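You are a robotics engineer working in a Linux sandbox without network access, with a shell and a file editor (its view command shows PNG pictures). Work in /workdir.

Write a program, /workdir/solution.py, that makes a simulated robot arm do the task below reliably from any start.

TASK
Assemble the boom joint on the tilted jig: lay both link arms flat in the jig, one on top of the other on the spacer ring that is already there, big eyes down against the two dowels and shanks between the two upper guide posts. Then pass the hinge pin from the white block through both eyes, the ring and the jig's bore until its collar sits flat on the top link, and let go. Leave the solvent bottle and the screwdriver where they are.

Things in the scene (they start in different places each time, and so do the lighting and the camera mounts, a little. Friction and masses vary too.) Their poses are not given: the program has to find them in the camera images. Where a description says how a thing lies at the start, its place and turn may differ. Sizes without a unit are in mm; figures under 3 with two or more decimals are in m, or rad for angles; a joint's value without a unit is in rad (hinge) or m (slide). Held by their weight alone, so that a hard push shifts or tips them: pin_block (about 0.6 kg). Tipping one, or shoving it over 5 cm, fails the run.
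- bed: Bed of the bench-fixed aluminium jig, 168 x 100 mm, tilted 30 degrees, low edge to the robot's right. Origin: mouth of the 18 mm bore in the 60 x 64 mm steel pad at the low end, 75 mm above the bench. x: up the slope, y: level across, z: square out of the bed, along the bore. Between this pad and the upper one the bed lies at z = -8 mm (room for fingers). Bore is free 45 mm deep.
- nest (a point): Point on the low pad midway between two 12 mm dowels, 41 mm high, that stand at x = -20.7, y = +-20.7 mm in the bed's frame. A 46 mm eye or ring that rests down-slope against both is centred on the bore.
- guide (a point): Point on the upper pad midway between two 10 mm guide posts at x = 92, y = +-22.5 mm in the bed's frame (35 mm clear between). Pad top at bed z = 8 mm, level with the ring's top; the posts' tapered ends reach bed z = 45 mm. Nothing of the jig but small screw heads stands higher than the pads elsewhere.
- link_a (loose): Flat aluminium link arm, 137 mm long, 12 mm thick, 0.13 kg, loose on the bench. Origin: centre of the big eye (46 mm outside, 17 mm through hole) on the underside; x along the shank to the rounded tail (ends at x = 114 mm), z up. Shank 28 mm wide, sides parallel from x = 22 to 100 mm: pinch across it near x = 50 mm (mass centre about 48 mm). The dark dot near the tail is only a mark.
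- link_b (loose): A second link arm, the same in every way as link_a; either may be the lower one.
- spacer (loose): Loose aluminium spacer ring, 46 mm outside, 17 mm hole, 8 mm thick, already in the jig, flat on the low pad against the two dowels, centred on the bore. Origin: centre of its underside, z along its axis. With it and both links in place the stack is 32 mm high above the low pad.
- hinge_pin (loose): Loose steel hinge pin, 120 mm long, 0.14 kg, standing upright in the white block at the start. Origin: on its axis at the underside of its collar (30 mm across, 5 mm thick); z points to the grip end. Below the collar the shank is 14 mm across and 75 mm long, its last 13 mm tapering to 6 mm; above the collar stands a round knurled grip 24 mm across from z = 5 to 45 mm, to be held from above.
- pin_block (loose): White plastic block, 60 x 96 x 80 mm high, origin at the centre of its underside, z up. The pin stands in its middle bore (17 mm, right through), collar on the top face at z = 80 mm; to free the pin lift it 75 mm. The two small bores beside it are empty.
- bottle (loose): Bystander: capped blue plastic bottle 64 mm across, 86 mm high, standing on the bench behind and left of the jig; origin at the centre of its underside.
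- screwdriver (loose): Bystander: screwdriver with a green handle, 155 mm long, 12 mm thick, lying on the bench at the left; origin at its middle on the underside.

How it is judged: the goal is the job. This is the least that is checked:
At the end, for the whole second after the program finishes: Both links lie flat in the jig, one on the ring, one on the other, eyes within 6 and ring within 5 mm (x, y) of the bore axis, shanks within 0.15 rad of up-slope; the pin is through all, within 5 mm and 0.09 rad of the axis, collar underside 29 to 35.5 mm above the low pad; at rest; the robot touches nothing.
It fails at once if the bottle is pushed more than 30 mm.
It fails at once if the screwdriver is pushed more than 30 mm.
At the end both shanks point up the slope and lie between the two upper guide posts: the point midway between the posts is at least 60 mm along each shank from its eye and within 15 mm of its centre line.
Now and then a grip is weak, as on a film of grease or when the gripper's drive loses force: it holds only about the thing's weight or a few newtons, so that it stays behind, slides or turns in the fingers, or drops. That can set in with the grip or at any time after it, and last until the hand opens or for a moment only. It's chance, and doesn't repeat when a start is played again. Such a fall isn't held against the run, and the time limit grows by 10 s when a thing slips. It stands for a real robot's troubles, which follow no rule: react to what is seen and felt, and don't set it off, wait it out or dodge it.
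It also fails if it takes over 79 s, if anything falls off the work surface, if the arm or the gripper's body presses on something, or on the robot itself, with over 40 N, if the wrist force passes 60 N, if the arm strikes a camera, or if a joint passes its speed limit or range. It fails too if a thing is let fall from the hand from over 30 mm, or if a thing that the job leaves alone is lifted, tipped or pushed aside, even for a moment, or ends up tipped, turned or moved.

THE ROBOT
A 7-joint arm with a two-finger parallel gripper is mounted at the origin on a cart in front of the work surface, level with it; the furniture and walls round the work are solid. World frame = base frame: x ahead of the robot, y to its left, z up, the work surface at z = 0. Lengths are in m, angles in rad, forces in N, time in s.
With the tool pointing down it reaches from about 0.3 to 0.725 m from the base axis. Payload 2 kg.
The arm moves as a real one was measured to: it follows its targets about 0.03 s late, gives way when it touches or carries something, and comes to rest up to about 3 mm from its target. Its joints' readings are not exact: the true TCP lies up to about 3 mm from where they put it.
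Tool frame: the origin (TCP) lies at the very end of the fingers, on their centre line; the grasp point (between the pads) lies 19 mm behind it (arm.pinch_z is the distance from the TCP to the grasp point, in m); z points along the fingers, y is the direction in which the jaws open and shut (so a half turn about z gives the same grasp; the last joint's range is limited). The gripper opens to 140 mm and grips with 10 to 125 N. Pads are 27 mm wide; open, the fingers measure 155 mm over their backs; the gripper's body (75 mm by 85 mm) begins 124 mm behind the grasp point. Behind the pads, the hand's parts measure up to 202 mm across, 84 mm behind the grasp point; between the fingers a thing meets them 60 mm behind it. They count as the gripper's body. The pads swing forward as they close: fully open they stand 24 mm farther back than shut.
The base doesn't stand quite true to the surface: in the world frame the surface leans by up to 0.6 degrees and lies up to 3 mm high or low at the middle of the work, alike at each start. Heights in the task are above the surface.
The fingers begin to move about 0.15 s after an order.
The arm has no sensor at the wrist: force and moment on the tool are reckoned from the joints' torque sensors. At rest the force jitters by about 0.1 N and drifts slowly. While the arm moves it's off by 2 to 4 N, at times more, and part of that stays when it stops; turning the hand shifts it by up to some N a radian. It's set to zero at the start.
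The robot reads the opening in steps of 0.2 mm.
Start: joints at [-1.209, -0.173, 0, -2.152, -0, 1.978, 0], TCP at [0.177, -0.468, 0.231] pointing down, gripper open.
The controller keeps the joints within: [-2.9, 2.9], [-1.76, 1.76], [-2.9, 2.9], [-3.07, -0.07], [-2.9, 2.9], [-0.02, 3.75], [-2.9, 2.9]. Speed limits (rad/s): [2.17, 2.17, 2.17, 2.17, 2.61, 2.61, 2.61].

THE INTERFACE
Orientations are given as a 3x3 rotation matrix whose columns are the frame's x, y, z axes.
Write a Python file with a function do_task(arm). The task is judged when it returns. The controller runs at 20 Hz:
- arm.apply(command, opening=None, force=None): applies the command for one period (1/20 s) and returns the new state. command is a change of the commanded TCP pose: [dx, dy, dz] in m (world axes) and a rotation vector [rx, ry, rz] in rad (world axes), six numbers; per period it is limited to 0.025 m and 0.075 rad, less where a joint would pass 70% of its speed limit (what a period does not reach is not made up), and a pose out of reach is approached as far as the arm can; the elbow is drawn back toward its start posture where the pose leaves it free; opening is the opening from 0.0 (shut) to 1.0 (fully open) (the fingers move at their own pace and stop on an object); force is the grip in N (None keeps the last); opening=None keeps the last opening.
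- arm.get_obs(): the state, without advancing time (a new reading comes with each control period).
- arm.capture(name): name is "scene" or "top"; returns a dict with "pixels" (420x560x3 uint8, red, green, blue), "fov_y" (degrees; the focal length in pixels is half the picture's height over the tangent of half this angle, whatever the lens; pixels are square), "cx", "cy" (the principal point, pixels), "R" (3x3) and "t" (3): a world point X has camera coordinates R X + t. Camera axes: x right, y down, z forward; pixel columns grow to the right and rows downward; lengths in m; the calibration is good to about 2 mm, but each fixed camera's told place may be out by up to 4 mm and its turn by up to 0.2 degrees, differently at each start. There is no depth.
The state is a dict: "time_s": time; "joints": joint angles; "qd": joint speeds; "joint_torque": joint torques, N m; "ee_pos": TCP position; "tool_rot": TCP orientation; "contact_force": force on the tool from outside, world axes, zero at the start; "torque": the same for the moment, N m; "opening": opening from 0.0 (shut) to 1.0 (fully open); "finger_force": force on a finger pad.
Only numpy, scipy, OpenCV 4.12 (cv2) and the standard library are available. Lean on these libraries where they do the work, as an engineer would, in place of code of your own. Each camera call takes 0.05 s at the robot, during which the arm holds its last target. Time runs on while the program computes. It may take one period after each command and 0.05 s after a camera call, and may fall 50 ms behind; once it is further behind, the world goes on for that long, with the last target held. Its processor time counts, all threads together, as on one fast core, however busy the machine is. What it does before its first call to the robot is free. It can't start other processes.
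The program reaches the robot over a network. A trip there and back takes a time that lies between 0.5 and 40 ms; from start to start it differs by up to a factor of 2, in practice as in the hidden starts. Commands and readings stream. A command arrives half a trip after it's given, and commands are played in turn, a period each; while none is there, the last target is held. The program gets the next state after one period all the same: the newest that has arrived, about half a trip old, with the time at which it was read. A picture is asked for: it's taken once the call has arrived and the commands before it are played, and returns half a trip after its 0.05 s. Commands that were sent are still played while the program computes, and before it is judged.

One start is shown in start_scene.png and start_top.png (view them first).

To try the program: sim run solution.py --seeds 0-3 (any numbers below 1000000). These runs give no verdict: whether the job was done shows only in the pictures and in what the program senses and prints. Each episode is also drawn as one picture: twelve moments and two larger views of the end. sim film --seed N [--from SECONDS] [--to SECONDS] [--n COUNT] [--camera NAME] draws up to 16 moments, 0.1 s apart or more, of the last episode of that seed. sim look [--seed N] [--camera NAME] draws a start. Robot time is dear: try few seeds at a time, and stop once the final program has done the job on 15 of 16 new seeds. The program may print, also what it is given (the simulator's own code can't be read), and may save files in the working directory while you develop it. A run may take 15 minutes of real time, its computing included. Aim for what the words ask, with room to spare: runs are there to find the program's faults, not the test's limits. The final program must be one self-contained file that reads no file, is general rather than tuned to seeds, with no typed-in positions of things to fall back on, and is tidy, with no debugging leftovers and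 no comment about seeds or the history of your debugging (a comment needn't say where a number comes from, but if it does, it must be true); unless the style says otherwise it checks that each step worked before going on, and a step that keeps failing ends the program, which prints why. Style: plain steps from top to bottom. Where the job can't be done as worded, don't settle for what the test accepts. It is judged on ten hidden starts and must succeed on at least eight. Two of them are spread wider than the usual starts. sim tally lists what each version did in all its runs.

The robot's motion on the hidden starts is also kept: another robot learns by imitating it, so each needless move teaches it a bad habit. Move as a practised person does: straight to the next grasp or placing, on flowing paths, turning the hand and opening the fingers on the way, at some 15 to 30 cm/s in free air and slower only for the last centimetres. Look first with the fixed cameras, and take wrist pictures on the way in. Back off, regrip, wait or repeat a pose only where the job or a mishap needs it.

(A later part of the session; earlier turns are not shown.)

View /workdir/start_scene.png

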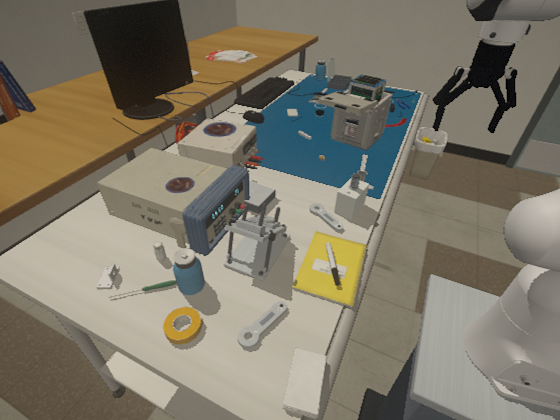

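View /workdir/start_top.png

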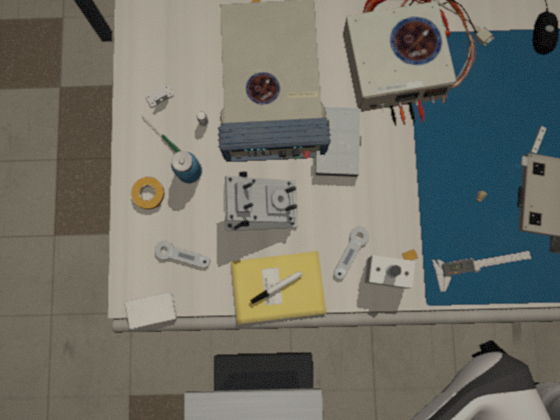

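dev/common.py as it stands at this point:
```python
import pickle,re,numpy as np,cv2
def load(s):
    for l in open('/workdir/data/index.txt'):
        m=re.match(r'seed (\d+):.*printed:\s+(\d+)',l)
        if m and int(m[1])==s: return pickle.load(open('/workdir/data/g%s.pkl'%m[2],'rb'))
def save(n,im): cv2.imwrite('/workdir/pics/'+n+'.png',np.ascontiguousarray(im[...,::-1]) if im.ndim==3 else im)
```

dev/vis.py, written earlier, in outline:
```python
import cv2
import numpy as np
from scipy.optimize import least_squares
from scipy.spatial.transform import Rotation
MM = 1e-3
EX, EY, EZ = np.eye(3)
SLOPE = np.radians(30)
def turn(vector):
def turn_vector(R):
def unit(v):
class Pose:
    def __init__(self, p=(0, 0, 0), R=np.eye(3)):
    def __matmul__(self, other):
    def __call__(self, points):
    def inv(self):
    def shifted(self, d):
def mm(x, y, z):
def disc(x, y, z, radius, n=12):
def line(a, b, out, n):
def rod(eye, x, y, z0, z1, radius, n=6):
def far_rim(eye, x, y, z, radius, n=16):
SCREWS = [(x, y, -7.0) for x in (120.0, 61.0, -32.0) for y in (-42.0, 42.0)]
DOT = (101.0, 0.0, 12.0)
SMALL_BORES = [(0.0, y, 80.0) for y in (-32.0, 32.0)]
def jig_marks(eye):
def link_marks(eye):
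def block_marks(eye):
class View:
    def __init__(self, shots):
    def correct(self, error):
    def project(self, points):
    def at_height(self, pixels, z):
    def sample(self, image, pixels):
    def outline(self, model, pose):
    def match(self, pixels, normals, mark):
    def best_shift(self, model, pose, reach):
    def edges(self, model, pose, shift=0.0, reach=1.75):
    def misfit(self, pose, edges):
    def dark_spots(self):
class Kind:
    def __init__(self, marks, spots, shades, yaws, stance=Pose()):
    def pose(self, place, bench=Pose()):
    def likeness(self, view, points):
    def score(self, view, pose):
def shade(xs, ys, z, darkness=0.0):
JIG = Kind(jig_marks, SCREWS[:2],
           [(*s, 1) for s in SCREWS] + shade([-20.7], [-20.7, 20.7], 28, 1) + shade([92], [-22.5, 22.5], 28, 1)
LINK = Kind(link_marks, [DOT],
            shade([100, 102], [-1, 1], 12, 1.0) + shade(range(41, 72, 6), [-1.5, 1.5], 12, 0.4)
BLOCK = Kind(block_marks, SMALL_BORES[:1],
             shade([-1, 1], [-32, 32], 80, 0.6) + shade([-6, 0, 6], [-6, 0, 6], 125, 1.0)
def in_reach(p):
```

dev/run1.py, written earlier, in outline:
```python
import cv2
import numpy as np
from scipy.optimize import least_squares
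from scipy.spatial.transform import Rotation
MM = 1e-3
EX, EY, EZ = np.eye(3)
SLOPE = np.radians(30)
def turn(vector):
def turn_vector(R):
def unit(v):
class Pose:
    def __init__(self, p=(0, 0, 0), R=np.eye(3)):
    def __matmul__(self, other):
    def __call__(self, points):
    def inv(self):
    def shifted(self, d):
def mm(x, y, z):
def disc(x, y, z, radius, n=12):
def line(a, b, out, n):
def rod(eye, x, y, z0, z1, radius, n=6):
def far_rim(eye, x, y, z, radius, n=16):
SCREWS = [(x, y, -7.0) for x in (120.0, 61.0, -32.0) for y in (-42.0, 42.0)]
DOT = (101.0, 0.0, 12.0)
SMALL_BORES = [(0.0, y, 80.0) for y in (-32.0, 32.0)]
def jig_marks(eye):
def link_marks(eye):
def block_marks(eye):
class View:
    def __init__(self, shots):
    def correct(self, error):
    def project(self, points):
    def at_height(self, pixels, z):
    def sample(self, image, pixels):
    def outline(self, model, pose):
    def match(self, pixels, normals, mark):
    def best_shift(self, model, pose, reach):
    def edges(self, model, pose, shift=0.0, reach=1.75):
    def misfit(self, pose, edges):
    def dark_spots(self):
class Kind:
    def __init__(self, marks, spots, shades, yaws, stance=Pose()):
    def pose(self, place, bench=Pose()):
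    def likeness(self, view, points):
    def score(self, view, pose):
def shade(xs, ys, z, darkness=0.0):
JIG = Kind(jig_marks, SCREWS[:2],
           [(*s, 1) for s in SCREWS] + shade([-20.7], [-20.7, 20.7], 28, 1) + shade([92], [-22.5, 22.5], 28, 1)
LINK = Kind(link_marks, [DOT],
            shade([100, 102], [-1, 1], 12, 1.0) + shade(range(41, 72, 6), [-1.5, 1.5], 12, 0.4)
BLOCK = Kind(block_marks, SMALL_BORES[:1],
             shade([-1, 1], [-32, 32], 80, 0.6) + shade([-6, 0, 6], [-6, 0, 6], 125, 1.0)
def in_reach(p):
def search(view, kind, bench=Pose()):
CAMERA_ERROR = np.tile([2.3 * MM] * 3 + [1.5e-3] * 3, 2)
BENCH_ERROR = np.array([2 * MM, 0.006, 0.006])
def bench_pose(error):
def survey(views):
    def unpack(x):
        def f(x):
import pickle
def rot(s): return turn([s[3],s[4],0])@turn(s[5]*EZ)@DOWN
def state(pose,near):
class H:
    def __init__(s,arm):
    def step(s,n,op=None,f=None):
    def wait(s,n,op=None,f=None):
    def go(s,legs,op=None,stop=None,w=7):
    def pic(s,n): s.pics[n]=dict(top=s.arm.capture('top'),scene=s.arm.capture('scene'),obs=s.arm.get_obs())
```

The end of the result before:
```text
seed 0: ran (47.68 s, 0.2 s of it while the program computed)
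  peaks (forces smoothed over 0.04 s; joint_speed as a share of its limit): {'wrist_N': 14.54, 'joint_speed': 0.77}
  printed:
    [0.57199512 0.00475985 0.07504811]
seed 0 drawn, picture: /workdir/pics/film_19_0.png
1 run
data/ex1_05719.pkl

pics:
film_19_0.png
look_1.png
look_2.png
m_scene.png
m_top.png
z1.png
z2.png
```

View /workdir/pics/film_19_0.png

```bash
cd /workdir/dev; cat > a1.py <<'E'
from common import *
from vis import *
import sys,glob
np.set_printoptions(precision=1,suppress=True,linewidth=170)
d=pickle.load(open(sys.argv[1],'rb'))
jig=Pose(*d['P'][0]);prev=None;k=0
for tag,s,o in d['log']:
    k=k+1 if tag==prev else 0;prev=tag
    fine=tag[:4] in('touc','slid','clos')
    if k%(2 if fine else 5): continue
    F=jig if tag[:4] in('down','slid','inse','open') else Pose()
    from run1 import rot
    print('%-9s %5.2f'%(tag,o['time_s']),F.inv()(o['ee_pos'])*1e3,(o['ee_pos']-s[:3])@F.R*1e3,turn_vector(o['tool_rot']@rot(s).T)*1e3,'F',o['contact_force']@F.R,'op %.1f ff %.1f'%(o['opening']*140,o['finger_force']))
E
python3 a1.py ../data/ex1_05719.pkl
```

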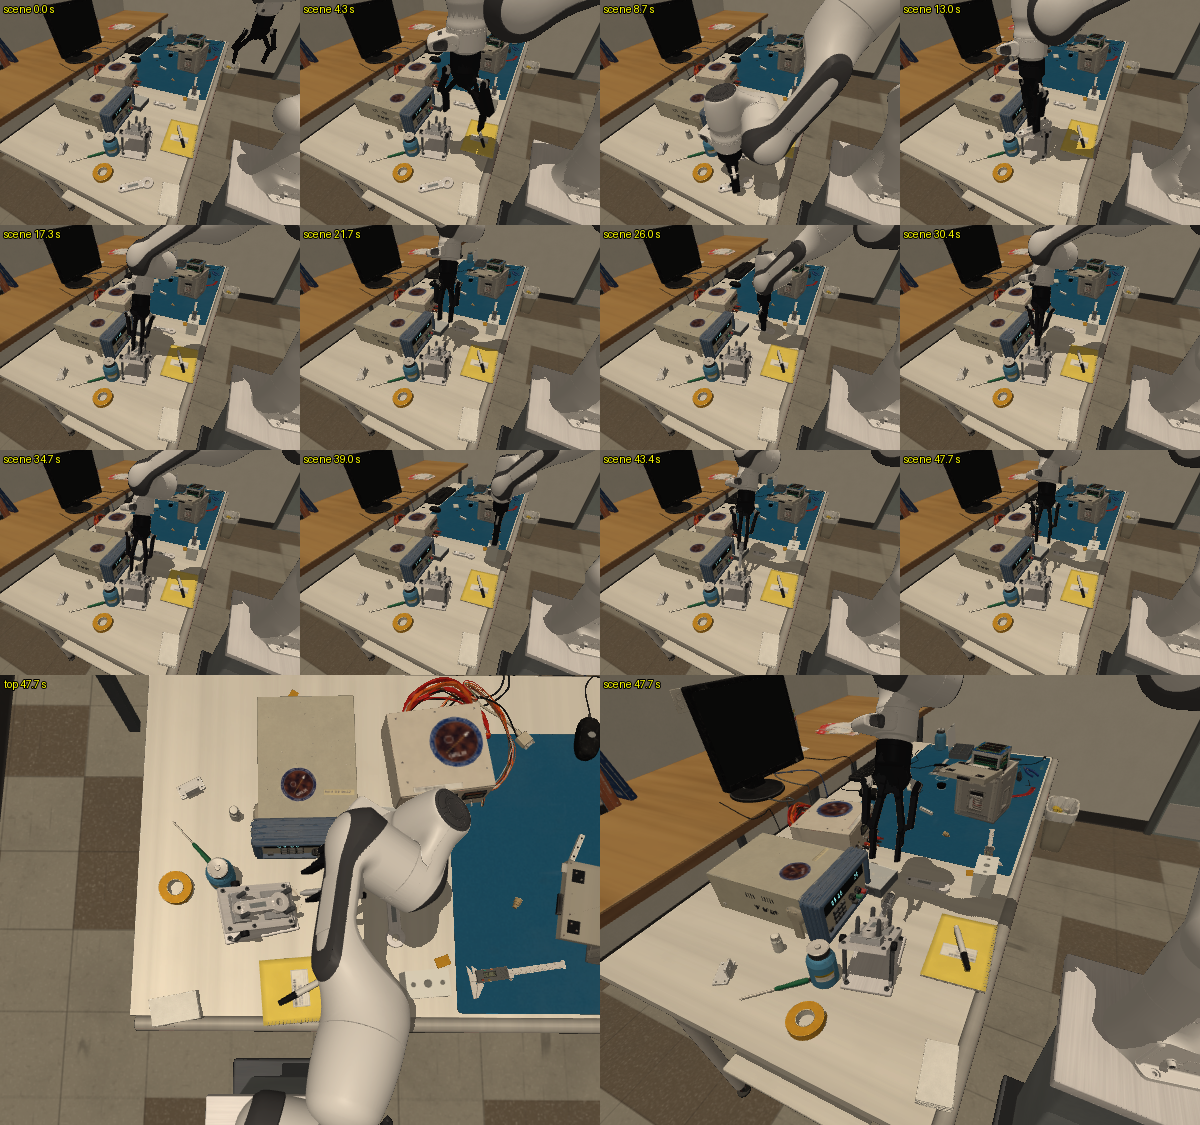

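```text
show       0.36 [ 176.7 -467.   230.4] [-0.2 -0.4 -0. ] [ 0.  -0.  -1.8] F [-0.1 -0.3  0.1] op 140.0 ff 0.0
show       0.61 [ 186.6 -448.   230.1] [ -4.5 -15.6  -1.4] [  1.9   3.9 -34.2] F [-1.3 -3.4 -0.3] op 140.0 ff 0.0
show       0.86 [ 211.8 -385.3  234.7] [ -3.1 -10.6   1.3] [ -3.7   4.6 -33.2] F [-2.2 -1.6 -0.7] op 140.0 ff 0.0
show       1.11 [ 236.  -329.   235.3] [ -2.9 -12.   -0. ] [ -3.    4.3 -32.9] F [-4.   0.3 -2.9] op 140.0 ff 0.0
show       1.36 [ 259.4 -271.1  237.5] [ -3.5 -11.8   0.1] [ -4.    3.2 -33.1] F [-6.5 -0.3 -1. ] op 140.0 ff 0.0
show       1.61 [ 283.5 -213.2  239.4] [ -3.2 -11.7   0.2] [ -4.8   2.  -32.9] F [-6.2 -2.4 -2. ] op 140.0 ff 0.0
show       1.86 [ 307.5 -155.5  241.1] [ -3.2 -11.6  -0. ] [ -5.    0.6 -32.8] F [-7.3 -3.2 -0.6] op 140.0 ff 0.0
show       2.11 [330.7 -97.5 242.3] [ -3.9 -11.4  -0.8] [ -5.7  -2.  -33. ] F [-7.6 -4.  -2.6] op 140.0 ff 0.0
show       2.36 [353.3 -39.3 244.9] [ -5.2 -10.9  -0.1] [ -4.7  -1.6 -33. ] F [-9.3 -6.5 -2.4] op 140.0 ff 0.0
show       2.61 [377.5  18.2 246.6] [ -4.9 -11.1  -0.3] [ -4.1  -3.3 -33.1] F [-7.2 -8.6 -0.7] op 140.0 ff 0.0
show       2.86 [401.5  77.3 248.4] [-4.8 -9.7 -0.5] [  1.8  -3.8 -33.5] F [-8.5 -8.7 -0.8] op 140.0 ff 0.0
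show       3.11 [420.  120.8 249.4] [ 0.1  1.2 -0.5] [ 1.3 -0.9 -5. ] F [-4.9 -7.4 -1.7] op 140.0 ff 0.0
op1        3.21 [421.3 120.6 249.7] [ 1.3  0.6 -0.3] [ 0.7 -0.8 -2.9] F [ -6.4 -10.9  -1.5] op 140.0 ff 0.0
op1        3.46 [420.8 119.6 250.4] [ 0.8 -0.4  0.4] [ 2.1 -1.3  0.1] F [-8.2 -9.3  0.1] op 140.0 ff 0.0
op1        3.71 [420.4 119.  250.9] [ 0.4 -1.   0.9] [ 2.1 -1.7 -0.3] F [-8.  -9.6 -1.1] op 140.0 ff 0.0
op1        3.96 [420.1 119.2 250.7] [ 0.1 -0.8  0.7] [ 1.8 -0.8 -0.2] F [-8.2 -9.9 -0.9] op 140.0 ff 0.0
op0.45     4.14 [420.  119.1 250.8] [ 0.  -0.9  0.8] [ 2.  -0.7 -0.2] F [-8.2 -9.3 -0.9] op 140.0 ff 0.0
op0.45     4.39 [420.  119.2 250.8] [-0.  -0.8  0.8] [ 1.9 -0.6 -0.2] F [-8.1 -9.3 -2. ] op 109.3 ff 0.0
op0.45     4.64 [420.  119.1 250.8] [ 0.  -0.9  0.8] [ 1.9 -0.5 -0.2] F [-8.1 -9.6 -1.5] op 63.1 ff 0.0
op0.45     4.89 [420.  119.1 250.9] [ 0.  -0.9  0.9] [ 1.9 -0.5 -0.2] F [-8.1 -9.4 -1.6] op 63.1 ff 0.0
op0.32     5.07 [420.  119.1 250.8] [ 0.  -0.9  0.8] [ 2.  -0.5 -0.2] F [-8.3 -9.5 -1.7] op 63.1 ff 0.0
op0.32     5.32 [420.  119.1 250.9] [-0.  -0.9  0.9] [ 1.9 -0.5 -0.2] F [-8.3 -9.8 -1.7] op 44.8 ff 0.0
op0.32     5.57 [420.  119.1 250.9] [ 0.  -0.9  0.9] [ 1.9 -0.5 -0.2] F [ -8.3 -10.   -1.6] op 44.8 ff 0.0
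op0.32     5.82 [420.  119.1 250.9] [-0.  -0.9  0.9] [ 1.9 -0.5 -0.2] F [-8.2 -9.9 -1.7] op 44.8 ff 0.0
op0.2      5.99 [420.  119.1 250.9] [-0.  -0.9  0.9] [ 2.  -0.5 -0.2] F [-8.1 -9.9 -1.8] op 44.8 ff 0.0
op0.2      6.24 [420.  119.1 250.9] [-0.  -0.9  0.9] [ 2.  -0.5 -0.2] F [-7.9 -9.9 -2.1] op 27.9 ff 0.0
op0.2      6.49 [420.  119.1 250.9] [-0.  -0.9  0.9] [ 2.  -0.5 -0.2] F [-7.6 -9.9 -2. ] op 27.9 ff 0.0
op0.2      6.74 [420.  119.1 250.9] [-0.  -0.9  0.9] [ 2.  -0.5 -0.2] F [-7.8 -9.7 -1.9] op 27.9 ff 0.0
tolink0    6.92 [420.  119.1 250.8] [-0.2 -1.3  1. ] [ 2.  -0.5  1.4] F [-8.  -9.6 -1.8] op 27.9 ff 0.0
tolink0    7.17 [429.4 138.1 245.6] [ -6.4 -14.9   3.8] [ 2.8 -4.9 38. ] F [ -7.2 -10.    0.7] op 50.3 ff 0.0
tolink0    7.42 [456.8 198.4 228.6] [-5.3 -9.6  0.7] [ 6.3 -0.2 38.8] F [-9.2 -8.8 -1.5] op 50.3 ff 0.0
tolink0    7.67 [475.9 240.6 205.8] [-1.5  0.6 12. ] [2.3 3.8 5.7] F [-7.2 -2.8  1.1] op 50.3 ff 0.0
tolink0    7.92 [476.3 237.5 141.8] [-1.3 -2.7 10.2] [ 0.5  5.6 -0.3] F [-7.5 -5.7 -1.8] op 50.3 ff 0.0
tolink0    8.17 [475.8 239.   80.3] [-1.8 -1.2 11. ] [ 0.9  5.8 -0.2] F [-9.  -6.8 -0.6] op 50.3 ff 0.0
tolink0    8.42 [476.6 239.   30.4] [-0.9 -1.1  1.1] [ 2.2  3.8 -0.2] F [-9.7 -6.3 -1.9] op 50.3 ff 0.0
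tolink0    8.67 [476.7 239.   16. ] [-0.8 -1.1  3. ] [ 1.9  2.5 -0.3] F [-9.5 -6.1 -1.1] op 50.3 ff 0.0
touch0     8.87 [477.6 239.   11. ] [ 0.  -1.1 -0.7] [ 1.8  0.7 -0.5] F [-7.7 -5.8 -0.7] op 50.3 ff 0.0
touch0     8.97 [478.  239.   11.5] [ 0.4 -1.1  0.2] [ 1.2 -0.7 -0. ] F [-8.4 -6.5 -0.3] op 50.3 ff 0.0
touch0     9.07 [478.  238.8  11.4] [ 0.5 -1.3  1.2] [ 0.  -1.   0.2] F [-9.1 -7.2 -0.6] op 50.3 ff 0.0
touch0     9.17 [477.7 238.2  10.8] [ 0.2 -1.9  2.1] [-1.4 -0.5  0.2] F [-8.6 -6.4 -0.3] op 50.3 ff 0.0
touch0     9.27 [477.5 238.1   9.2] [ 0.  -1.9  1.9] [-1.8 -0.2 -0.1] F [-8.9 -6.3  1.5] op 50.3 ff 0.0
touch0     9.37 [477.6 238.3   7.2] [ 0.1 -1.8  1.5] [-1.7 -0.3 -0.5] F [-6.8 -5.6 -0.6] op 50.3 ff 0.0
touch0     9.47 [477.7 238.2   5.7] [ 0.2 -1.8  1.5] [-1.8 -0.4 -1. ] F [-7.9 -6.9 -1.1] op 50.3 ff 0.0
touch0     9.57 [477.7 238.2   4.5] [ 0.2 -1.8  1.7] [-1.9 -0.5 -1.4] F [-8.2 -7.  -1. ] op 50.3 ff 0.0
touch0     9.67 [477.6 238.3   3. ] [ 0.1 -1.8  1.7] [-2.1 -0.5 -1.7] F [-9.  -8.4 -0. ] op 50.3 ff 0.0
touch0     9.77 [477.6 238.3   1.4] [ 0.1 -1.8  1.6] [-2.  -0.5 -1.7] F [-8.8 -8.3 -0.4] op 50.3 ff 0.0
touch0     9.87 [477.7 238.2  -0.1] [ 0.2 -1.8  1.6] [-2.  -0.5 -1.7] F [-7.9 -7.6  0. ] op 50.3 ff 0.0
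touch0     9.97 [477.7 238.3  -1.4] [ 0.2 -1.7  1.9] [-1.8 -0.7 -1.7] F [-11.2 -10.9   9.1] op 50.3 ff 4.1
touch0    10.07 [477.8 238.4  -1.4] [ 0.3 -1.7  1.9] [-1.6 -1.  -1.4] F [-9.8 -9.3  4.9] op 50.3 ff 1.9
touch0    10.17 [477.8 238.4  -1.4] [ 0.3 -1.7  1.8] [-1.5 -0.9 -1.4] F [-9.7 -8.9  6.1] op 50.3 ff 2.6
close0    10.39 [477.8 238.4  -1.4] [ 0.3 -1.7  1.2] [-1.5 -0.9 -1.4] F [-9.5 -8.7  5. ] op 50.3 ff 2.2
close0    10.49 [477.9 238.4  -1.2] [ 0.4 -1.6 -1.6] [-1.3 -1.1 -1.7] F [-8.4 -7.7  0.3] op 50.3 ff 0.0
close0    10.59 [478.6 238.8   0. ] [ 1.1 -1.3 -0.8] [-0.4 -3.2 -1.7] F [-8.1 -7.   0.6] op 50.3 ff 0.0
close0    10.69 [478.8 238.9   0.8] [ 1.3 -1.2  0. ] [-0.1 -3.7 -1.7] F [-7.5 -7.3  0.6] op 50.3 ff 0.0
close0    10.79 [478.6 238.8   0.7] [ 1.  -1.3 -0.1] [-0.4 -3.1 -1.7] F [-8.2 -7.2  0.9] op 32.2 ff 0.0
close0    10.89 [479.1 238.9   2. ] [ 1.6 -1.2  1.2] [ 0.1 -4.2 -1.8] F [-8.  -5.8  0.5] op 25.5 ff 42.1
close0    10.99 [478.  238.4   1.1] [ 0.4 -1.7  0.3] [-1.2 -2.  -1.7] F [-7.4 -5.8 -1.5] op 25.5 ff 42.2
close0    11.09 [477.9 238.4   1.1] [ 0.4 -1.7  0.3] [-1.2 -2.  -1.8] F [-7.6 -6.  -1.7] op 25.5 ff 42.2
close0    11.19 [477.9 238.4   1. ] [ 0.4 -1.7  0.3] [-1.2 -1.9 -1.8] F [-7.9 -6.2 -0.8] op 25.5 ff 42.3
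close0    11.29 [477.9 238.4   1. ] [ 0.4 -1.7  0.3] [-1.2 -1.9 -1.8] F [-8.3 -6.4 -0.4] op 25.5 ff 42.3
close0    11.39 [477.9 238.4   1. ] [ 0.4 -1.6  0.3] [-1.2 -1.9 -1.7] F [-8.3 -6.4 -0.4] op 25.5 ff 42.3
close0    11.49 [478.  238.4   1. ] [ 0.4 -1.6  0.3] [-1.2 -1.9 -1.7] F [-8.2 -6.4 -0.5] op 25.5 ff 42.3
carry0    11.59 [478.  238.4   1. ] [ 0.5 -1.6 -0.2] [-1.1 -1.9 -1.7] F [-8.1 -6.2 -0.7] op 25.5 ff 42.3
carry0    11.84 [480.1 239.1  21. ] [  2.6  -1.1 -17.3] [ 0.4 -6.5 -1.9] F [-7.9 -8.  -5.9] op 25.5 ff 42.1
carry0    12.09 [479.  239.   92.1] [ 1.4 -1.2 -8.6] [ 0.4 -7.6 -2. ] F [-8.2 -6.1 -0.9] op 25.5 ff 42.1
carry0    12.34 [480.1 239.1 151.5] [  2.5  -1.3 -11.8] [ 0.1 -8.4 -2.4] F [-8.6 -5.7 -0.8] op 25.5 ff 42.1
carry0    12.59 [480.2 236.3 210.8] [-1.4  6.1 -3.5] [-14.2 -10.3 -21.4] F [-9.  -2.6 -0.2] op 25.5 ff 42.1
carry0    12.84 [499.2 182.9 216.8] [-3.4  6.2  0.3] [-33.7   0.4 -54.1] F [-8.2 -9.5 -2.6] op 25.5 ff 42.1
carry0    13.09 [518.1 134.7 213.6] [-7.4 16.   0.2] [-47.4   1.5 -77. ] F [-8.3 -7.4 -3.4] op 25.5 ff 42.1
carry0    13.34 [539.3  78.8 209.7] [-9.  18.3 -0.8] [-57.8  11.8 -96.2] F [-7.6 -8.9 -2.7] op 25.5 ff 42.1
carry0    13.59 [560.8  23.9 206. ] [-8.7 17.1  0.3] [-53.8  16.1 -92.6] F [ -3.7 -11.7  -2.9] op 25.5 ff 42.1
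carry0    13.84 [567.   14.  185.1] [-4.2  4.8  5.8] [-23.8  16.7 -57.9] F [ -5.1 -11.8  -2.8] op 25.5 ff 42.1
carry0    14.09 [562.6  35.1 153.9] [-5.3 10.9  1. ] [-31.2  15.5 -60.8] F [ -6.  -10.3  -5. ] op 25.5 ff 42.1
carry0    14.34 [563.3  37.9 150.1] [-4.3 12.5 -0.6] [-26.8  10.6 -60.7] F [ -5.2 -10.9  -4. ] op 25.5 ff 42.1
down0     14.67 [67.2  1.5 48.1] [11.2  1.5 -6.9] [-24.7  10.7 -61. ] F [-10.9   7.1   1.3] op 25.5 ff 42.1
down0     14.92 [67.5  1.3 46.9] [11.5  1.3 -5.1] [-24.5  10.8 -60.8] F [-11.7   6.5   1.4] op 25.5 ff 42.1
down0     15.17 [67.8  1.6 41.5] [11.8  1.6 -5.5] [-24.9  10.7 -60.7] F [-10.3   9.    1.8] op 25.5 ff 42.1
down0     15.42 [68.   1.9 37. ] [12.   1.9 -5. ] [-24.7  10.4 -60.8] F [-10.9   8.    1.1] op 25.5 ff 42.1
down0     15.67 [68.   1.8 31.9] [12.   1.8 -5.1] [-24.8  10.5 -60.8] F [-11.3   4.9   0.2] op 25.5 ff 42.1
down0     15.92 [68.   1.9 26.9] [12.   1.9 -5.1] [-24.8  10.4 -60.8] F [-8.7  6.7 -0.3] op 25.5 ff 42.1
down0     16.17 [68.   1.9 21.9] [12.   1.9 -5.1] [-24.8  10.4 -60.9] F [-9.6  6.7  0. ] op 25.5 ff 42.1
down0     16.42 [68.   1.9 16.9] [12.   1.9 -5.1] [-24.8  10.4 -60.9] F [-9.9  8.1  0.5] op 25.5 ff 42.1
down0     16.67 [67.9  1.9 11.9] [11.9  1.9 -5.1] [-25.   10.5 -60.8] F [-9.4  6.7 -0.3] op 25.5 ff 42.1
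down0     16.92 [67.8  1.7  9.9] [11.8  1.7 -2.1] [-24.1   9.6 -61.7] F [-10.6   7.4   7. ] op 25.5 ff 42.7
down0     17.17 [67.8  1.8  9.5] [11.8  1.8  0.5] [-22.8   9.1 -62.1] F [-10.    8.4  12.6] op 25.5 ff 43.2
down0     17.42 [67.8  1.6  9.5] [11.8  1.6 -0.5] [-22.6   8.4 -61.5] F [-10.7   8.2  12.1] op 25.5 ff 43.1
down0     17.67 [67.8  1.7  9.7] [11.8  1.7 -1.3] [-22.6   8.6 -61.7] F [-11.6   8.8  10.3] op 25.5 ff 43.0
slide0    17.72 [67.8  1.7  9.7] [11.8  1.7 -1.3] [-22.6   8.6 -61.7] F [-11.3   8.7  10. ] op 25.5 ff 43.0
slide0    17.82 [67.8  1.7  9.7] [12.2  1.7 -1.3] [-22.6   8.6 -61.7] F [-11.    8.7   9.5] op 25.5 ff 43.0
slide0    17.92 [67.7  1.7  9.8] [13.3  1.7 -1.2] [-22.4   8.5 -61.8] F [-10.6   8.2   8.2] op 25.5 ff 42.8
slide0    18.02 [67.3  1.6  9.7] [14.3  1.6 -1.3] [-21.9   8.5 -62.6] F [-9.5  6.8  9.4] op 25.5 ff 42.9
slide0    18.12 [65.9  1.3  9.7] [14.4  1.3 -1.3] [-21.9   8.2 -65.3] F [-8.6  5.9  9.6] op 25.5 ff 42.9
slide0    18.22 [64.2  1.3  9.8] [14.2  1.3 -1.2] [-21.9   8.4 -66.2] F [-9.5  7.5  8.9] op 25.5 ff 42.9
slide0    18.32 [62.7  1.2  9.8] [14.2  1.2 -1.2] [-22.    8.4 -66.1] F [-10.7   6.9   9.7] op 25.5 ff 42.9
slide0    18.42 [61.2  1.2  9.8] [14.2  1.2 -1.2] [-22.    8.4 -66.1] F [-10.1   7.3  10.5] op 25.5 ff 42.9
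slide0    18.52 [59.7  1.2  9.8] [14.2  1.2 -1.2] [-21.9   8.4 -66.2] F [-9.2  6.5 11.6] op 25.5 ff 42.9
slide0    18.62 [58.7  1.   9.8] [14.7  1.  -1.2] [-21.2   7.9 -65.5] F [-7.6  7.  10.8] op 25.5 ff 42.9
slide0    18.72 [58.3  0.7  9.7] [15.8  0.7 -1.3] [-20.4   7.6 -65.3] F [-6.5  7.2 10.3] op 25.5 ff 42.9
slide0    18.82 [57.8  0.2  9.7] [16.7  0.2 -1.3] [-19.5   7.1 -65. ] F [-5.8  6.1  9. ] op 25.5 ff 42.9
slide0    18.92 [56.9 -0.5  9.7] [16.6 -0.5 -1.3] [-18.7   6.2 -64.7] F [-6.9  3.6 10.3] op 25.5 ff 42.9
slide0    19.02 [56.5 -0.9  9.7] [16.5 -0.9 -1.3] [-17.9   6.  -64.9] F [-7.4  3.9 10.1] op 25.5 ff 42.9
slide0    19.12 [56.5 -0.9  9.7] [16.5 -0.9 -1.3] [-17.4   6.  -65. ] F [-7.5  3.8  9.7] op 25.5 ff 42.9
slide0    19.22 [56.5 -0.9  9.7] [16.5 -0.9 -1.3] [-17.    5.9 -65. ] F [-7.4  3.9  9.5] op 25.5 ff 42.9
slide0    19.32 [56.5 -0.9  9.7] [16.5 -0.9 -1.3] [-16.8   5.8 -64.8] F [-7.6  4.1  9.2] op 25.5 ff 42.8
open0     19.49 [56.5 -0.9  9.7] [16.5 -0.9 -1.3] [-16.6   5.8 -64.7] F [-7.7  4.1  9.4] op 25.5 ff 42.8
open0     19.74 [51.9  2.6  5.1] [11.9  2.6 -5.9] [-25.7  12.  -60.9] F [-9.5  7.   1.4] op 50.1 ff 0.0
open0     19.99 [51.5  0.9  4.8] [11.5  0.9 -6.2] [-25.9   8.8 -61.9] F [-8.8  6.7  2.7] op 50.3 ff 0.0
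open0     20.24 [51.2  0.5  7.2] [ 10.3   0.5 -12.7] [-26.    7.3 -62.7] F [-10.5   7.1  -0.4] op 50.3 ff 0.0
open0     20.49 [55.2  0.1 44.2] [ 11.1   0.1 -11.7] [-25.3   3.9 -64.1] F [-10.1   6.5   1.8] op 50.3 ff 0.0
open0     20.74 [58.2 -0.  79.4] [ 10.7  -0.  -13.7] [-25.4   5.1 -63.5] F [-9.   6.9  2.6] op 50.3 ff 0.0
open0     20.99 [ 61.7   0.7 113.2] [11.8  0.7 -5.8] [-24.3   5.5 -63.3] F [-9.3  6.8  4.8] op 50.3 ff 0.0
tolink1   21.27 [571.1   1.3 204.8] [-4.4 13.   0.8] [-22.8   9.1 -60.1] F [ -4.8 -10.   -1.8] op 50.3 ff 0.0
tolink1   21.52 [570.7 -16.6 204.1] [-2.6 20.6 -1.6] [ -6.2  -5.  -26.4] F [-5.7 -8.2 -3.4] op 50.3 ff 0.0
tolink1   21.77 [565.8 -61.3 209.2] [-3.8 19.   0.8] [ -8.9  -2.  -23.7] F [-6.  -8.3 -1.9] op 50.3 ff 0.0
tolink1   22.02 [ 562.2 -104.4  211. ] [-3.5 19.1 -0.2] [-10.7   3.9 -21.5] F [-8.  -8.2 -0.5] op 50.3 ff 0.0
tolink1   22.27 [ 558.2 -147.3  213.9] [-3.7 19.2 -0. ] [-10.1  10.3 -20.4] F [-8.3 -5.6 -1.2] op 50.3 ff 0.0
tolink1   22.52 [ 554.6 -190.5  217.1] [-3.5 19.2  0.4] [ -7.3  16.6 -20.5] F [-6.8 -5.3 -0.6] op 50.3 ff 0.0
tolink1   22.77 [ 550.8 -233.4  219.7] [-3.6 19.   0.9] [ -3.2  21.9 -23.7] F [-6.4 -3.  -0.7] op 50.3 ff 0.0
tolink1   23.02 [ 546.2 -256.5  198.2] [-6.6 13.  16.1] [-13.1  23.9 -61.1] F [-8.3 -4.   1.1] op 50.3 ff 0.0
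tolink1   23.27 [ 546.8 -256.9  128.9] [-6.  12.7  9.3] [-17.7  27.1 -60.6] F [-7.3 -2.4 -2.8] op 50.3 ff 0.0
tolink1   23.52 [ 545.7 -257.    68.9] [-7.1 12.7 10.6] [-18.7  27.2 -61.1] F [-6.9 -2.6 -1.2] op 50.3 ff 0.0
tolink1   23.77 [ 546.9 -257.9   27.4] [-5.9 11.8  1.7] [-20.4  24.4 -61.2] F [-7.6 -2.8 -1.9] op 50.3 ff 0.0
tolink1   24.02 [ 546.7 -257.4   14.1] [-6.1 12.4  1.3] [-19.   24.  -60.6] F [-6.  -2.2 -2.7] op 50.3 ff 0.0
touch1    24.18 [ 547.7 -257.7   12.9] [-5.  12.   0.5] [-19.   21.  -61.3] F [-6.  -3.3 -0.8] op 50.3 ff 0.0
touch1    24.27 [ 548.  -257.4   13.1] [-4.8 12.3  1.1] [-18.1  20.3 -61.2] F [-5.4 -3.4 -1.2] op 50.3 ff 0.0
touch1    24.38 [ 547.9 -257.    12.9] [-4.9 12.7  2. ] [-17.1  20.3 -61.3] F [-5.3 -4.2  0.1] op 50.3 ff 0.0
touch1    24.48 [ 547.4 -256.7   12. ] [-5.4 13.   2.5] [-15.8  21.5 -61.4] F [-7.6 -3.5  2.1] op 50.3 ff 1.7
touch1    24.57 [ 547.6 -256.9   11.9] [-5.1 12.8  3.9] [-16.6  20.9 -61.5] F [-8.3 -1.7  3.9] op 50.3 ff 2.2
touch1    24.68 [ 547.6 -256.9   11.7] [-5.2 12.8  5.3] [-16.7  21.  -61.6] F [-9.4 -1.2  6.9] op 50.3 ff 3.5
touch1    24.77 [ 547.6 -256.9   11.6] [-5.2 12.8  5.9] [-16.8  21.1 -61.7] F [-10.3  -0.7   8.8] op 50.3 ff 4.5
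touch1    24.88 [ 547.7 -257.    11.6] [-5.  12.7  5.9] [-17.1  20.7 -61.7] F [-10.1  -1.2   8.3] op 50.3 ff 4.4
touch1    24.98 [ 547.7 -257.    11.6] [-5.  12.7  5.9] [-17.1  20.7 -61.7] F [-10.2  -1.2   8.8] op 50.3 ff 4.6
close1    25.16 [ 547.7 -257.    11.6] [-5.  12.7  5.3] [-17.1  20.7 -61.7] F [-10.3  -1.2   9.1] op 50.3 ff 4.8
close1    25.26 [ 548.  -257.1   11.8] [-4.8 12.6  2.4] [-17.3  20.3 -61.6] F [-9.8 -2.   5. ] op 50.3 ff 2.8
close1    25.36 [ 548.  -257.2   11.9] [-4.8 12.6  2.1] [-17.1  20.1 -61.6] F [-9.3 -1.8  3.6] op 50.3 ff 2.1
close1    25.46 [ 548.  -257.1   11.9] [-4.8 12.6  2.1] [-17.   20.  -61.6] F [-9.4 -1.9  3.7] op 50.3 ff 2.1
close1    25.56 [ 549.  -259.1   13.2] [-3.7 10.6  3.5] [-20.6  17.4 -61.5] F [-9.  -4.5  6.9] op 32.2 ff 3.4
close1    25.66 [ 549.8 -258.2   14.5] [-2.9 11.5  4.8] [-19.3  16.  -61. ] F [-6.5 -2.   2.2] op 7.2 ff 0.0
close1    25.76 [ 549.6 -257.    14.1] [-3.2 12.8  4.4] [-18.3  17.4 -61. ] F [-7.2 -1.9  7.6] op 0.0 ff 2.6
close1    25.86 [ 549.6 -257.    14.1] [-3.2 12.7  4.4] [-17.9  17.3 -61.3] F [-7.7 -1.7  8.6] op 0.0 ff 3.6
close1    25.96 [ 549.6 -257.    14.1] [-3.2 12.8  4.4] [-17.5  17.1 -61.5] F [-7.5 -2.3  8.9] op 0.0 ff 3.7
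close1    26.06 [ 549.6 -257.    14.1] [-3.2 12.8  4.4] [-17.1  17.  -61.7] F [-7.7 -2.2  9.7] op 0.0 ff 3.8
close1    26.16 [ 549.6 -257.    14.1] [-3.2 12.8  4.4] [-16.9  16.9 -61.5] F [-7.7 -2.4  9.5] op 0.0 ff 3.9
close1    26.26 [ 549.6 -257.    14.1] [-3.2 12.8  4.4] [-16.9  16.9 -61.4] F [-7.9 -2.3  9.7] op 0.0 ff 3.9
carry1    26.36 [ 549.6 -257.    14.1] [-3.2 12.8  3.9] [-17.   16.9 -61.3] F [-7.9 -2.4  9. ] op 0.0 ff 3.6
carry1    26.61 [ 549.5 -258.2   29.9] [ -3.3  11.5 -17.3] [-19.2  16.2 -61.4] F [-7.4 -3.4 -5.7] op 0.0 ff 0.0
carry1    26.86 [ 548.8 -256.7  103.2] [-4.  12.9 -6.5] [-18.   14.4 -61.8] F [-9.1 -3.  -1.2] op 0.0 ff 0.0
carry1    27.11 [ 549.8 -257.5  161.5] [ -3.1  12.  -10.7] [-18.9  13.8 -62.7] F [-6.4 -2.4 -1.5] op 0.0 ff 0.0
carry1    27.36 [ 548.3 -252.1  217.9] [-5.5  5.8  0.3] [-35.7  15.7 -90.4] F [-7.8 -6.4  1.5] op 0.0 ff 0.0
carry1    27.61 [ 551.9 -209.7  217.8] [-5.4  5.8  0.1] [-45.6  22.2 -99.3] F [-7.8 -4.4 -1.6] op 0.0 ff 0.0
carry1    27.86 [ 555.  -166.3  216.7] [-6.   5.2  1.2] [-50.8  22.  -98.1] F [-8.2 -5.3 -0.2] op 0.0 ff 0.0
carry1    28.11 [ 559.  -122.3  213.4] [-5.6  5.2  0.3] [-53.8  23.  -96.9] F [-9.1 -7.3 -0.4] op 0.0 ff 0.0
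carry1    28.36 [562.9 -78.3 212. ] [-5.3  5.2  1. ] [-54.3  23.7 -96.2] F [-7.8 -9.5 -0.7] op 0.0 ff 0.0
carry1    28.61 [566.7 -34.4 209.7] [-5.   5.2  1. ] [-52.7  25.4 -96. ] F [-5.  -9.2 -2.3] op 0.0 ff 0.0
carry1    28.86 [568.3   5.7 204.1] [-4.9  8.4  6. ] [-33.5  19.7 -70. ] F [ -5.8 -11.1  -2. ] op 0.0 ff 0.0
carry1    29.11 [564.7  25.1 172.8] [-4.9  8.7  6.1] [-27.5  15.6 -60.3] F [ -6.2 -12.2  -3.5] op 0.0 ff 0.0
carry1    29.36 [562.4  37.9 150.1] [-5.2 12.6 -0.7] [-29.1  13.5 -61.3] F [-4.6 -9.9 -3.6] op 0.0 ff 0.0
carry1    29.61 [563.7  36.8 150.6] [-3.9 11.4 -0.1] [-28.8  10.3 -63.3] F [ -5.6 -10.1  -3.7] op 0.0 ff 0.0
down1     29.84 [66.7  1.3 48.6] [10.7  1.3 -6.4] [-29.   10.5 -62.7] F [-9.1  6.6  1.2] op 0.0 ff 0.0
down1     30.09 [67.2  1.6 47.6] [11.2  1.6 -4.4] [-28.3  11.7 -62.2] F [-9.7  6.6  2.3] op 0.0 ff 0.0
down1     30.34 [67.7  2.4 42.6] [11.7  2.4 -4.4] [-28.2  12.6 -61.7] F [-9.7  5.4  2. ] op 0.0 ff 0.0
down1     30.59 [67.7  2.4 37.6] [11.7  2.4 -4.4] [-28.1  12.8 -61.6] F [-9.3  5.7  2.5] op 0.0 ff 0.0
down1     30.84 [67.7  2.4 32.6] [11.7  2.4 -4.4] [-28.1  12.7 -61.6] F [-8.3  5.6  3.9] op 0.0 ff 0.0
down1     31.09 [67.7  2.4 27.6] [11.7  2.4 -4.4] [-28.1  12.7 -61.6] F [-9.4  7.3  3. ] op 0.0 ff 0.0
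down1     31.34 [67.7  2.4 22.6] [11.7  2.4 -4.4] [-28.1  12.7 -61.6] F [-10.3   6.    2.5] op 0.0 ff 0.0
down1     31.59 [67.7  2.1 20.5] [11.7  2.1 -1.5] [-27.3  11.8 -62.1] F [-8.7  8.   8.5] op 0.0 ff 3.1
down1     31.84 [67.7  2.1 20.3] [11.7  2.1  0.3] [-26.7  11.4 -62.1] F [-7.8  9.3 13.5] op 0.0 ff 5.7
down1     32.09 [67.7  2.  20.4] [11.7  2.  -1.3] [-26.9  11.2 -62.3] F [-7.9  8.6 11.5] op 0.0 ff 4.7
slide1    32.34 [67.7  1.9 20.4] [11.7  1.9 -1.6] [-27.1  10.9 -62.5] F [-7.6  8.4 10.7] op 0.0 ff 4.3
slide1    32.44 [67.6  1.9 20.5] [12.1  1.9 -1.5] [-27.   10.8 -62.6] F [-7.7  8.5 10.4] op 0.0 ff 4.3
slide1    32.54 [67.6  1.9 20.5] [13.1  1.9 -1.5] [-26.6  10.6 -62.6] F [-7.4  8.4  9.5] op 0.0 ff 3.8
slide1    32.64 [67.4  1.9 20.5] [14.4  1.9 -1.5] [-25.5  10.3 -63. ] F [-6.8  8.3 10. ] op 0.0 ff 3.6
slide1    32.74 [67.3  1.9 20.5] [15.8  1.9 -1.5] [-23.2  10.2 -63.5] F [-4.3  7.9 10.9] op 0.0 ff 4.1
slide1    32.84 [67.2  1.9 20.5] [17.2  1.9 -1.5] [-20.9  10.2 -63.7] F [-2.9  9.1 11.5] op 0.0 ff 4.2
slide1    32.94 [67.   1.8 20.5] [18.5  1.8 -1.5] [-18.9  11.1 -63.4] F [-1.7  9.7 11.9] op 0.0 ff 4.3
slide1    33.04 [66.9  1.8 20.5] [19.9  1.8 -1.5] [-16.6  12.1 -63.1] F [ 0.   9.5 12. ] op 0.0 ff 4.4
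slide1    33.14 [66.4  1.8 20.4] [20.9  1.8 -1.6] [-15.1  12.5 -63. ] F [ 1.7  9.2 12.5] op 0.0 ff 5.0
slide1    33.24 [65.4  1.6 20.4] [21.4  1.6 -1.6] [-13.7  12.7 -63.3] F [-1.8  8.4 11.5] op 0.0 ff 4.1
slide1    33.34 [63.9  1.5 20.5] [21.4  1.5 -1.5] [-12.6  12.7 -63.8] F [-3.3  5.8  7.7] op 0.0 ff 2.1
slide1    33.44 [61.7  1.3 20.4] [20.6  1.3 -1.6] [-14.   11.8 -64. ] F [ 2.3  7.9 15.5] op 0.0 ff 6.7
slide1    33.54 [60.8  1.2 20.4] [19.7  1.2 -1.6] [-14.1  11.8 -63.8] F [ 0.3  8.2 12. ] op 0.0 ff 5.8
slide1    33.64 [60.7  1.2 20.4] [19.6  1.2 -1.6] [-14.2  11.8 -63.9] F [-1.3  7.7  9.4] op 0.0 ff 4.2
open1     33.87 [60.7  1.2 20.4] [19.6  1.2 -1.6] [-14.2  11.8 -63.9] F [-1.1  7.8  9.6] op 0.0 ff 4.2
open1     34.12 [55.5 -3.1 20.4] [14.4 -3.1 -1.6] [-21.6   0.7 -70.7] F [-7.8  2.6  8.3] op 30.7 ff 2.7
open1     34.37 [52.6  1.8 15.3] [11.5  1.8 -6.7] [-25.2  11.5 -62.6] F [-11.1   4.3   2.3] op 50.3 ff 0.0
open1     34.62 [52.5  0.5 18.3] [ 10.6   0.5 -12.7] [-25.7   8.  -63.6] F [-9.6  6.1  0.6] op 50.3 ff 0.0
open1     34.87 [56.3  0.1 55.1] [ 11.1   0.1 -11.8] [-25.5   4.  -64.1] F [-9.4  5.7  1. ] op 50.3 ff 0.0
open1     35.12 [59.2  0.  90.4] [ 10.7   0.  -13.5] [-25.3   5.1 -63.5] F [-10.3   6.7   0.6] op 50.3 ff 0.0
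open1     35.37 [ 62.2   1.  116.1] [12.2  1.  -3.9] [-23.9   6.6 -62.8] F [-10.1   6.4   3.4] op 50.3 ff 0.0
topin     35.59 [570.9   1.5 204.8] [-4.4 13.2  0.8] [-22.5   9.6 -59.9] F [ -5.  -12.1  -2.8] op 50.3 ff 0.0
topin     35.84 [561.7 -21.4 205.7] [ 4.1 22.6 -2.2] [ -6.6  -2.5 -25.6] F [-4.8 -8.9 -4.5] op 50.3 ff 0.0
topin     36.09 [528.6 -78.1 216.1] [ 1.1 20.4  1.7] [ -9.5  -1.  -23.9] F [-6.4 -9.4 -0.1] op 50.3 ff 0.0
topin     36.34 [ 499.3 -132.4  220.9] [ 1.8 20.5  0.1] [-11.3   5.1 -22. ] F [ -8.8 -10.1  -1.6] op 50.3 ff 0.0
topin     36.59 [ 468.8 -186.5  227.7] [ 1.3 20.9  0.4] [-10.8  11.1 -21.1] F [-8.7 -5.9 -1.4] op 50.3 ff 0.0
topin     36.84 [ 438.4 -241.1  234.2] [ 0.9 20.6  0.5] [ -7.7  16.6 -21.7] F [-6.6 -4.7 -0.7] op 50.3 ff 0.0
topin     37.09 [ 408.2 -295.3  240.5] [ 0.4 20.3  1. ] [ -3.7  21.3 -25.4] F [-7.1 -3.1  1. ] op 50.3 ff 0.0
topin     37.34 [ 388.9 -324.3  219.8] [-7.3 12.5 16.1] [-12.3  22.  -61.5] F [-6.6 -4.3  1.4] op 50.3 ff 0.0
topin     37.59 [ 390.6 -323.1  151.7] [-5.5 13.7  7.8] [-14.5  25.3 -61.3] F [-6.5 -3.  -2.6] op 50.3 ff 0.0
topin     37.84 [ 390.4 -324.1  118.6] [-5.7 12.8  3.2] [-18.3  23.5 -60.9] F [-6.8 -2.3 -1.1] op 50.3 ff 0.1
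topin     38.09 [ 389.9 -324.6  100.8] [-6.2 12.3  4.1] [-19.2  23.8 -61.3] F [-7.7 -3.9 -1. ] op 50.3 ff 0.2
topin     38.34 [ 390.6 -324.9   92.9] [-5.5 12.   0.2] [-19.8  22.7 -61.3] F [-4.7 -4.2 -0.2] op 50.3 ff 0.0
closepin  38.62 [ 390.6 -324.9   92.9] [-5.5 12.   0.2] [-19.7  22.6 -61.3] F [-4.9 -4.3 -0.1] op 50.3 ff 0.1
closepin  38.72 [ 390.6 -324.9   92.9] [-5.5 12.   0.2] [-19.7  22.6 -61.3] F [-4.8 -4.  -0.1] op 50.3 ff 0.1
closepin  38.82 [ 391.7 -327.    94.1] [-4.3  9.9  1.5] [-23.3  18.6 -62.4] F [-6.4 -5.5  0.5] op 32.2 ff 0.9
closepin  38.92 [ 391.7 -326.7   94.7] [-4.4 10.1  2. ] [-22.1  18.8 -63.2] F [-6.3 -4.5  1.5] op 22.0 ff 39.6
closepin  39.02 [ 391.9 -326.6   94.7] [-4.2 10.3  2. ] [-22.1  18.7 -62.7] F [-6.3 -2.3  2.2] op 22.0 ff 39.6
closepin  39.12 [ 391.9 -326.5   94.7] [-4.2 10.3  2. ] [-22.   18.7 -62.7] F [-6.9 -1.8  2.2] op 22.0 ff 39.6
closepin  39.22 [ 391.9 -326.5   94.7] [-4.2 10.3  2. ] [-22.   18.7 -62.7] F [-7.  -1.9  2.1] op 22.0 ff 39.6
closepin  39.32 [ 391.9 -326.5   94.7] [-4.2 10.3  2. ] [-22.   18.7 -62.7] F [-7.  -2.1  2.2] op 22.0 ff 39.6
closepin  39.42 [ 391.9 -326.5   94.7] [-4.2 10.3  2. ] [-22.   18.7 -62.7] F [-6.9 -2.   2.2] op 22.0 ff 39.6
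closepin  39.52 [ 391.9 -326.5   94.7] [-4.2 10.3  2. ] [-22.   18.7 -62.7] F [-7.  -2.   2.2] op 22.0 ff 39.6
carrypin  39.62 [ 391.9 -326.5   94.7] [-4.2 10.3  1.8] [-22.   18.7 -62.7] F [-6.8 -2.   2.3] op 22.0 ff 39.6
carrypin  39.87 [ 391.5 -325.8   99.5] [-4.5 11.  -8.1] [-21.3  19.4 -62.4] F [-7.4 -1.6 -4.6] op 22.0 ff 39.2
carrypin  40.12 [ 391.3 -324.8  129. ] [-4.8 12.  -3.6] [-21.4  19.2 -62.4] F [-9.  -2.7 -2.6] op 22.0 ff 39.2
carrypin  40.37 [ 391.6 -325.2  152.1] [-4.5 11.6 -5.5] [-21.6  19.8 -63.3] F [-7.8 -1.7 -2.7] op 22.0 ff 39.2
carrypin  40.62 [ 391.4 -325.2  178.4] [-4.8 11.5 -8.6] [-22.2  20.2 -63.2] F [-6.2 -1.9 -3.9] op 22.0 ff 39.2
carrypin  40.87 [ 392.  -325.7  233.4] [ -4.4  10.7 -11.3] [-25.4  16.7 -64.7] F [-9.5 -1.8 -0.8] op 22.0 ff 39.2
carrypin  41.12 [ 401.1 -307.9  273.1] [-13.6   4.8   4.3] [ -41.5   16.8 -100. ] F [-9.3 -4.6  0.7] op 22.0 ff 39.2
carrypin  41.37 [ 437.5 -264.4  259.9] [-10.    5.7  -2.3] [-47.9  22.8 -98.7] F [-8.3 -5.2 -2.7] op 22.0 ff 39.2
carrypin  41.62 [ 469.1 -221.5  255.8] [-11.3   6.    0.3] [-52.   22.  -97.3] F [-9.  -7.3 -3.3] op 22.0 ff 39.2
carrypin  41.87 [ 502.4 -179.5  248.3] [-10.9   5.4  -0.4] [-53.9  22.2 -96.9] F [-7.1 -7.  -0.8] op 22.0 ff 39.2
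carrypin  42.12 [ 535.4 -136.6  241.5] [-10.9   5.7  -0.5] [-53.8  23.1 -96.7] F [-7.5 -8.7 -3.4] op 22.0 ff 39.2
carrypin  42.37 [568.2 -94.  234.8] [-10.5   5.9  -0.1] [-50.3  23.8 -94.8] F [-5.1 -9.5 -4.4] op 22.0 ff 39.3
carrypin  42.62 [585.5 -63.9 217.6] [-3.3  8.6  5.3] [-26.6  16.9 -60.3] F [ -3.2 -10.5  -4.8] op 22.0 ff 39.3
carrypin  42.87 [581.6 -48.8 189.7] [-4.7 12.1 -2. ] [-29.2  15.8 -60.2] F [-4.6 -9.9 -5.7] op 22.0 ff 39.3
carrypin  43.12 [582.5 -49.3 190.4] [-3.7 11.2 -0.7] [-31.   10.3 -63.1] F [ -5.  -11.5  -3.7] op 22.0 ff 39.3
insert    43.39 [ 10.1   1.5 127.3] [10.1  1.5 -6.6] [-30.3  10.9 -62.7] F [-10.1   6.9   0.6] op 22.0 ff 39.3
insert    43.64 [ 10.8   2.4 124.9] [10.8  2.4 -4.6] [-28.4  13.9 -61.2] F [-9.6  7.3  1.9] op 22.0 ff 39.3
insert    43.89 [ 10.6   2.1 116.5] [10.6  2.1 -5.5] [-28.6  14.  -61.1] F [-11.4   6.8  -0.3] op 22.0 ff 39.3
insert    44.14 [ 10.4   1.9 109.2] [10.4  1.9 -5.3] [-28.3  14.1 -61.1] F [-11.5   6.1  -0.8] op 22.0 ff 39.3
insert    44.39 [ 10.1   1.7 106.8] [10.1  1.7 -0.2] [-29.5  10.3 -62.8] F [-10.3   8.8  10. ] op 22.0 ff 40.2
insert    44.64 [ 10.1   1.9 106.5] [10.1  1.9  2.5] [-30.6   7.6 -63.9] F [-9.6  9.2 15.7] op 22.0 ff 40.6
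insert    45.02 [ 10.    1.9 106.5] [10.   1.9  2.5] [-30.5   7.4 -64.1] F [-9.6  9.4 15.9] op 22.0 ff 40.7
insert    45.27 [11.5  1.4 95.5] [11.5  1.4 -8.5] [-28.6  11.9 -60.8] F [-10.1   6.1   0.5] op 50.3 ff 0.0
insert    45.52 [10.7  1.5 98. ] [10.7  1.5 -6.3] [-28.9  10.7 -62.8] F [-10.1   7.3   1.7] op 50.3 ff 0.0
insert    45.77 [ 10.9   0.  110.6] [ 10.9   0.  -15.9] [-27.8   6.2 -63.2] F [-8.6  7.6  0.3] op 50.3 ff 0.0
insert    46.02 [ 12.2   1.7 151. ] [12.2  1.7 -7.4] [-25.6   4.  -64.1] F [-8.7  7.5  2.2] op 50.3 ff 0.0
```

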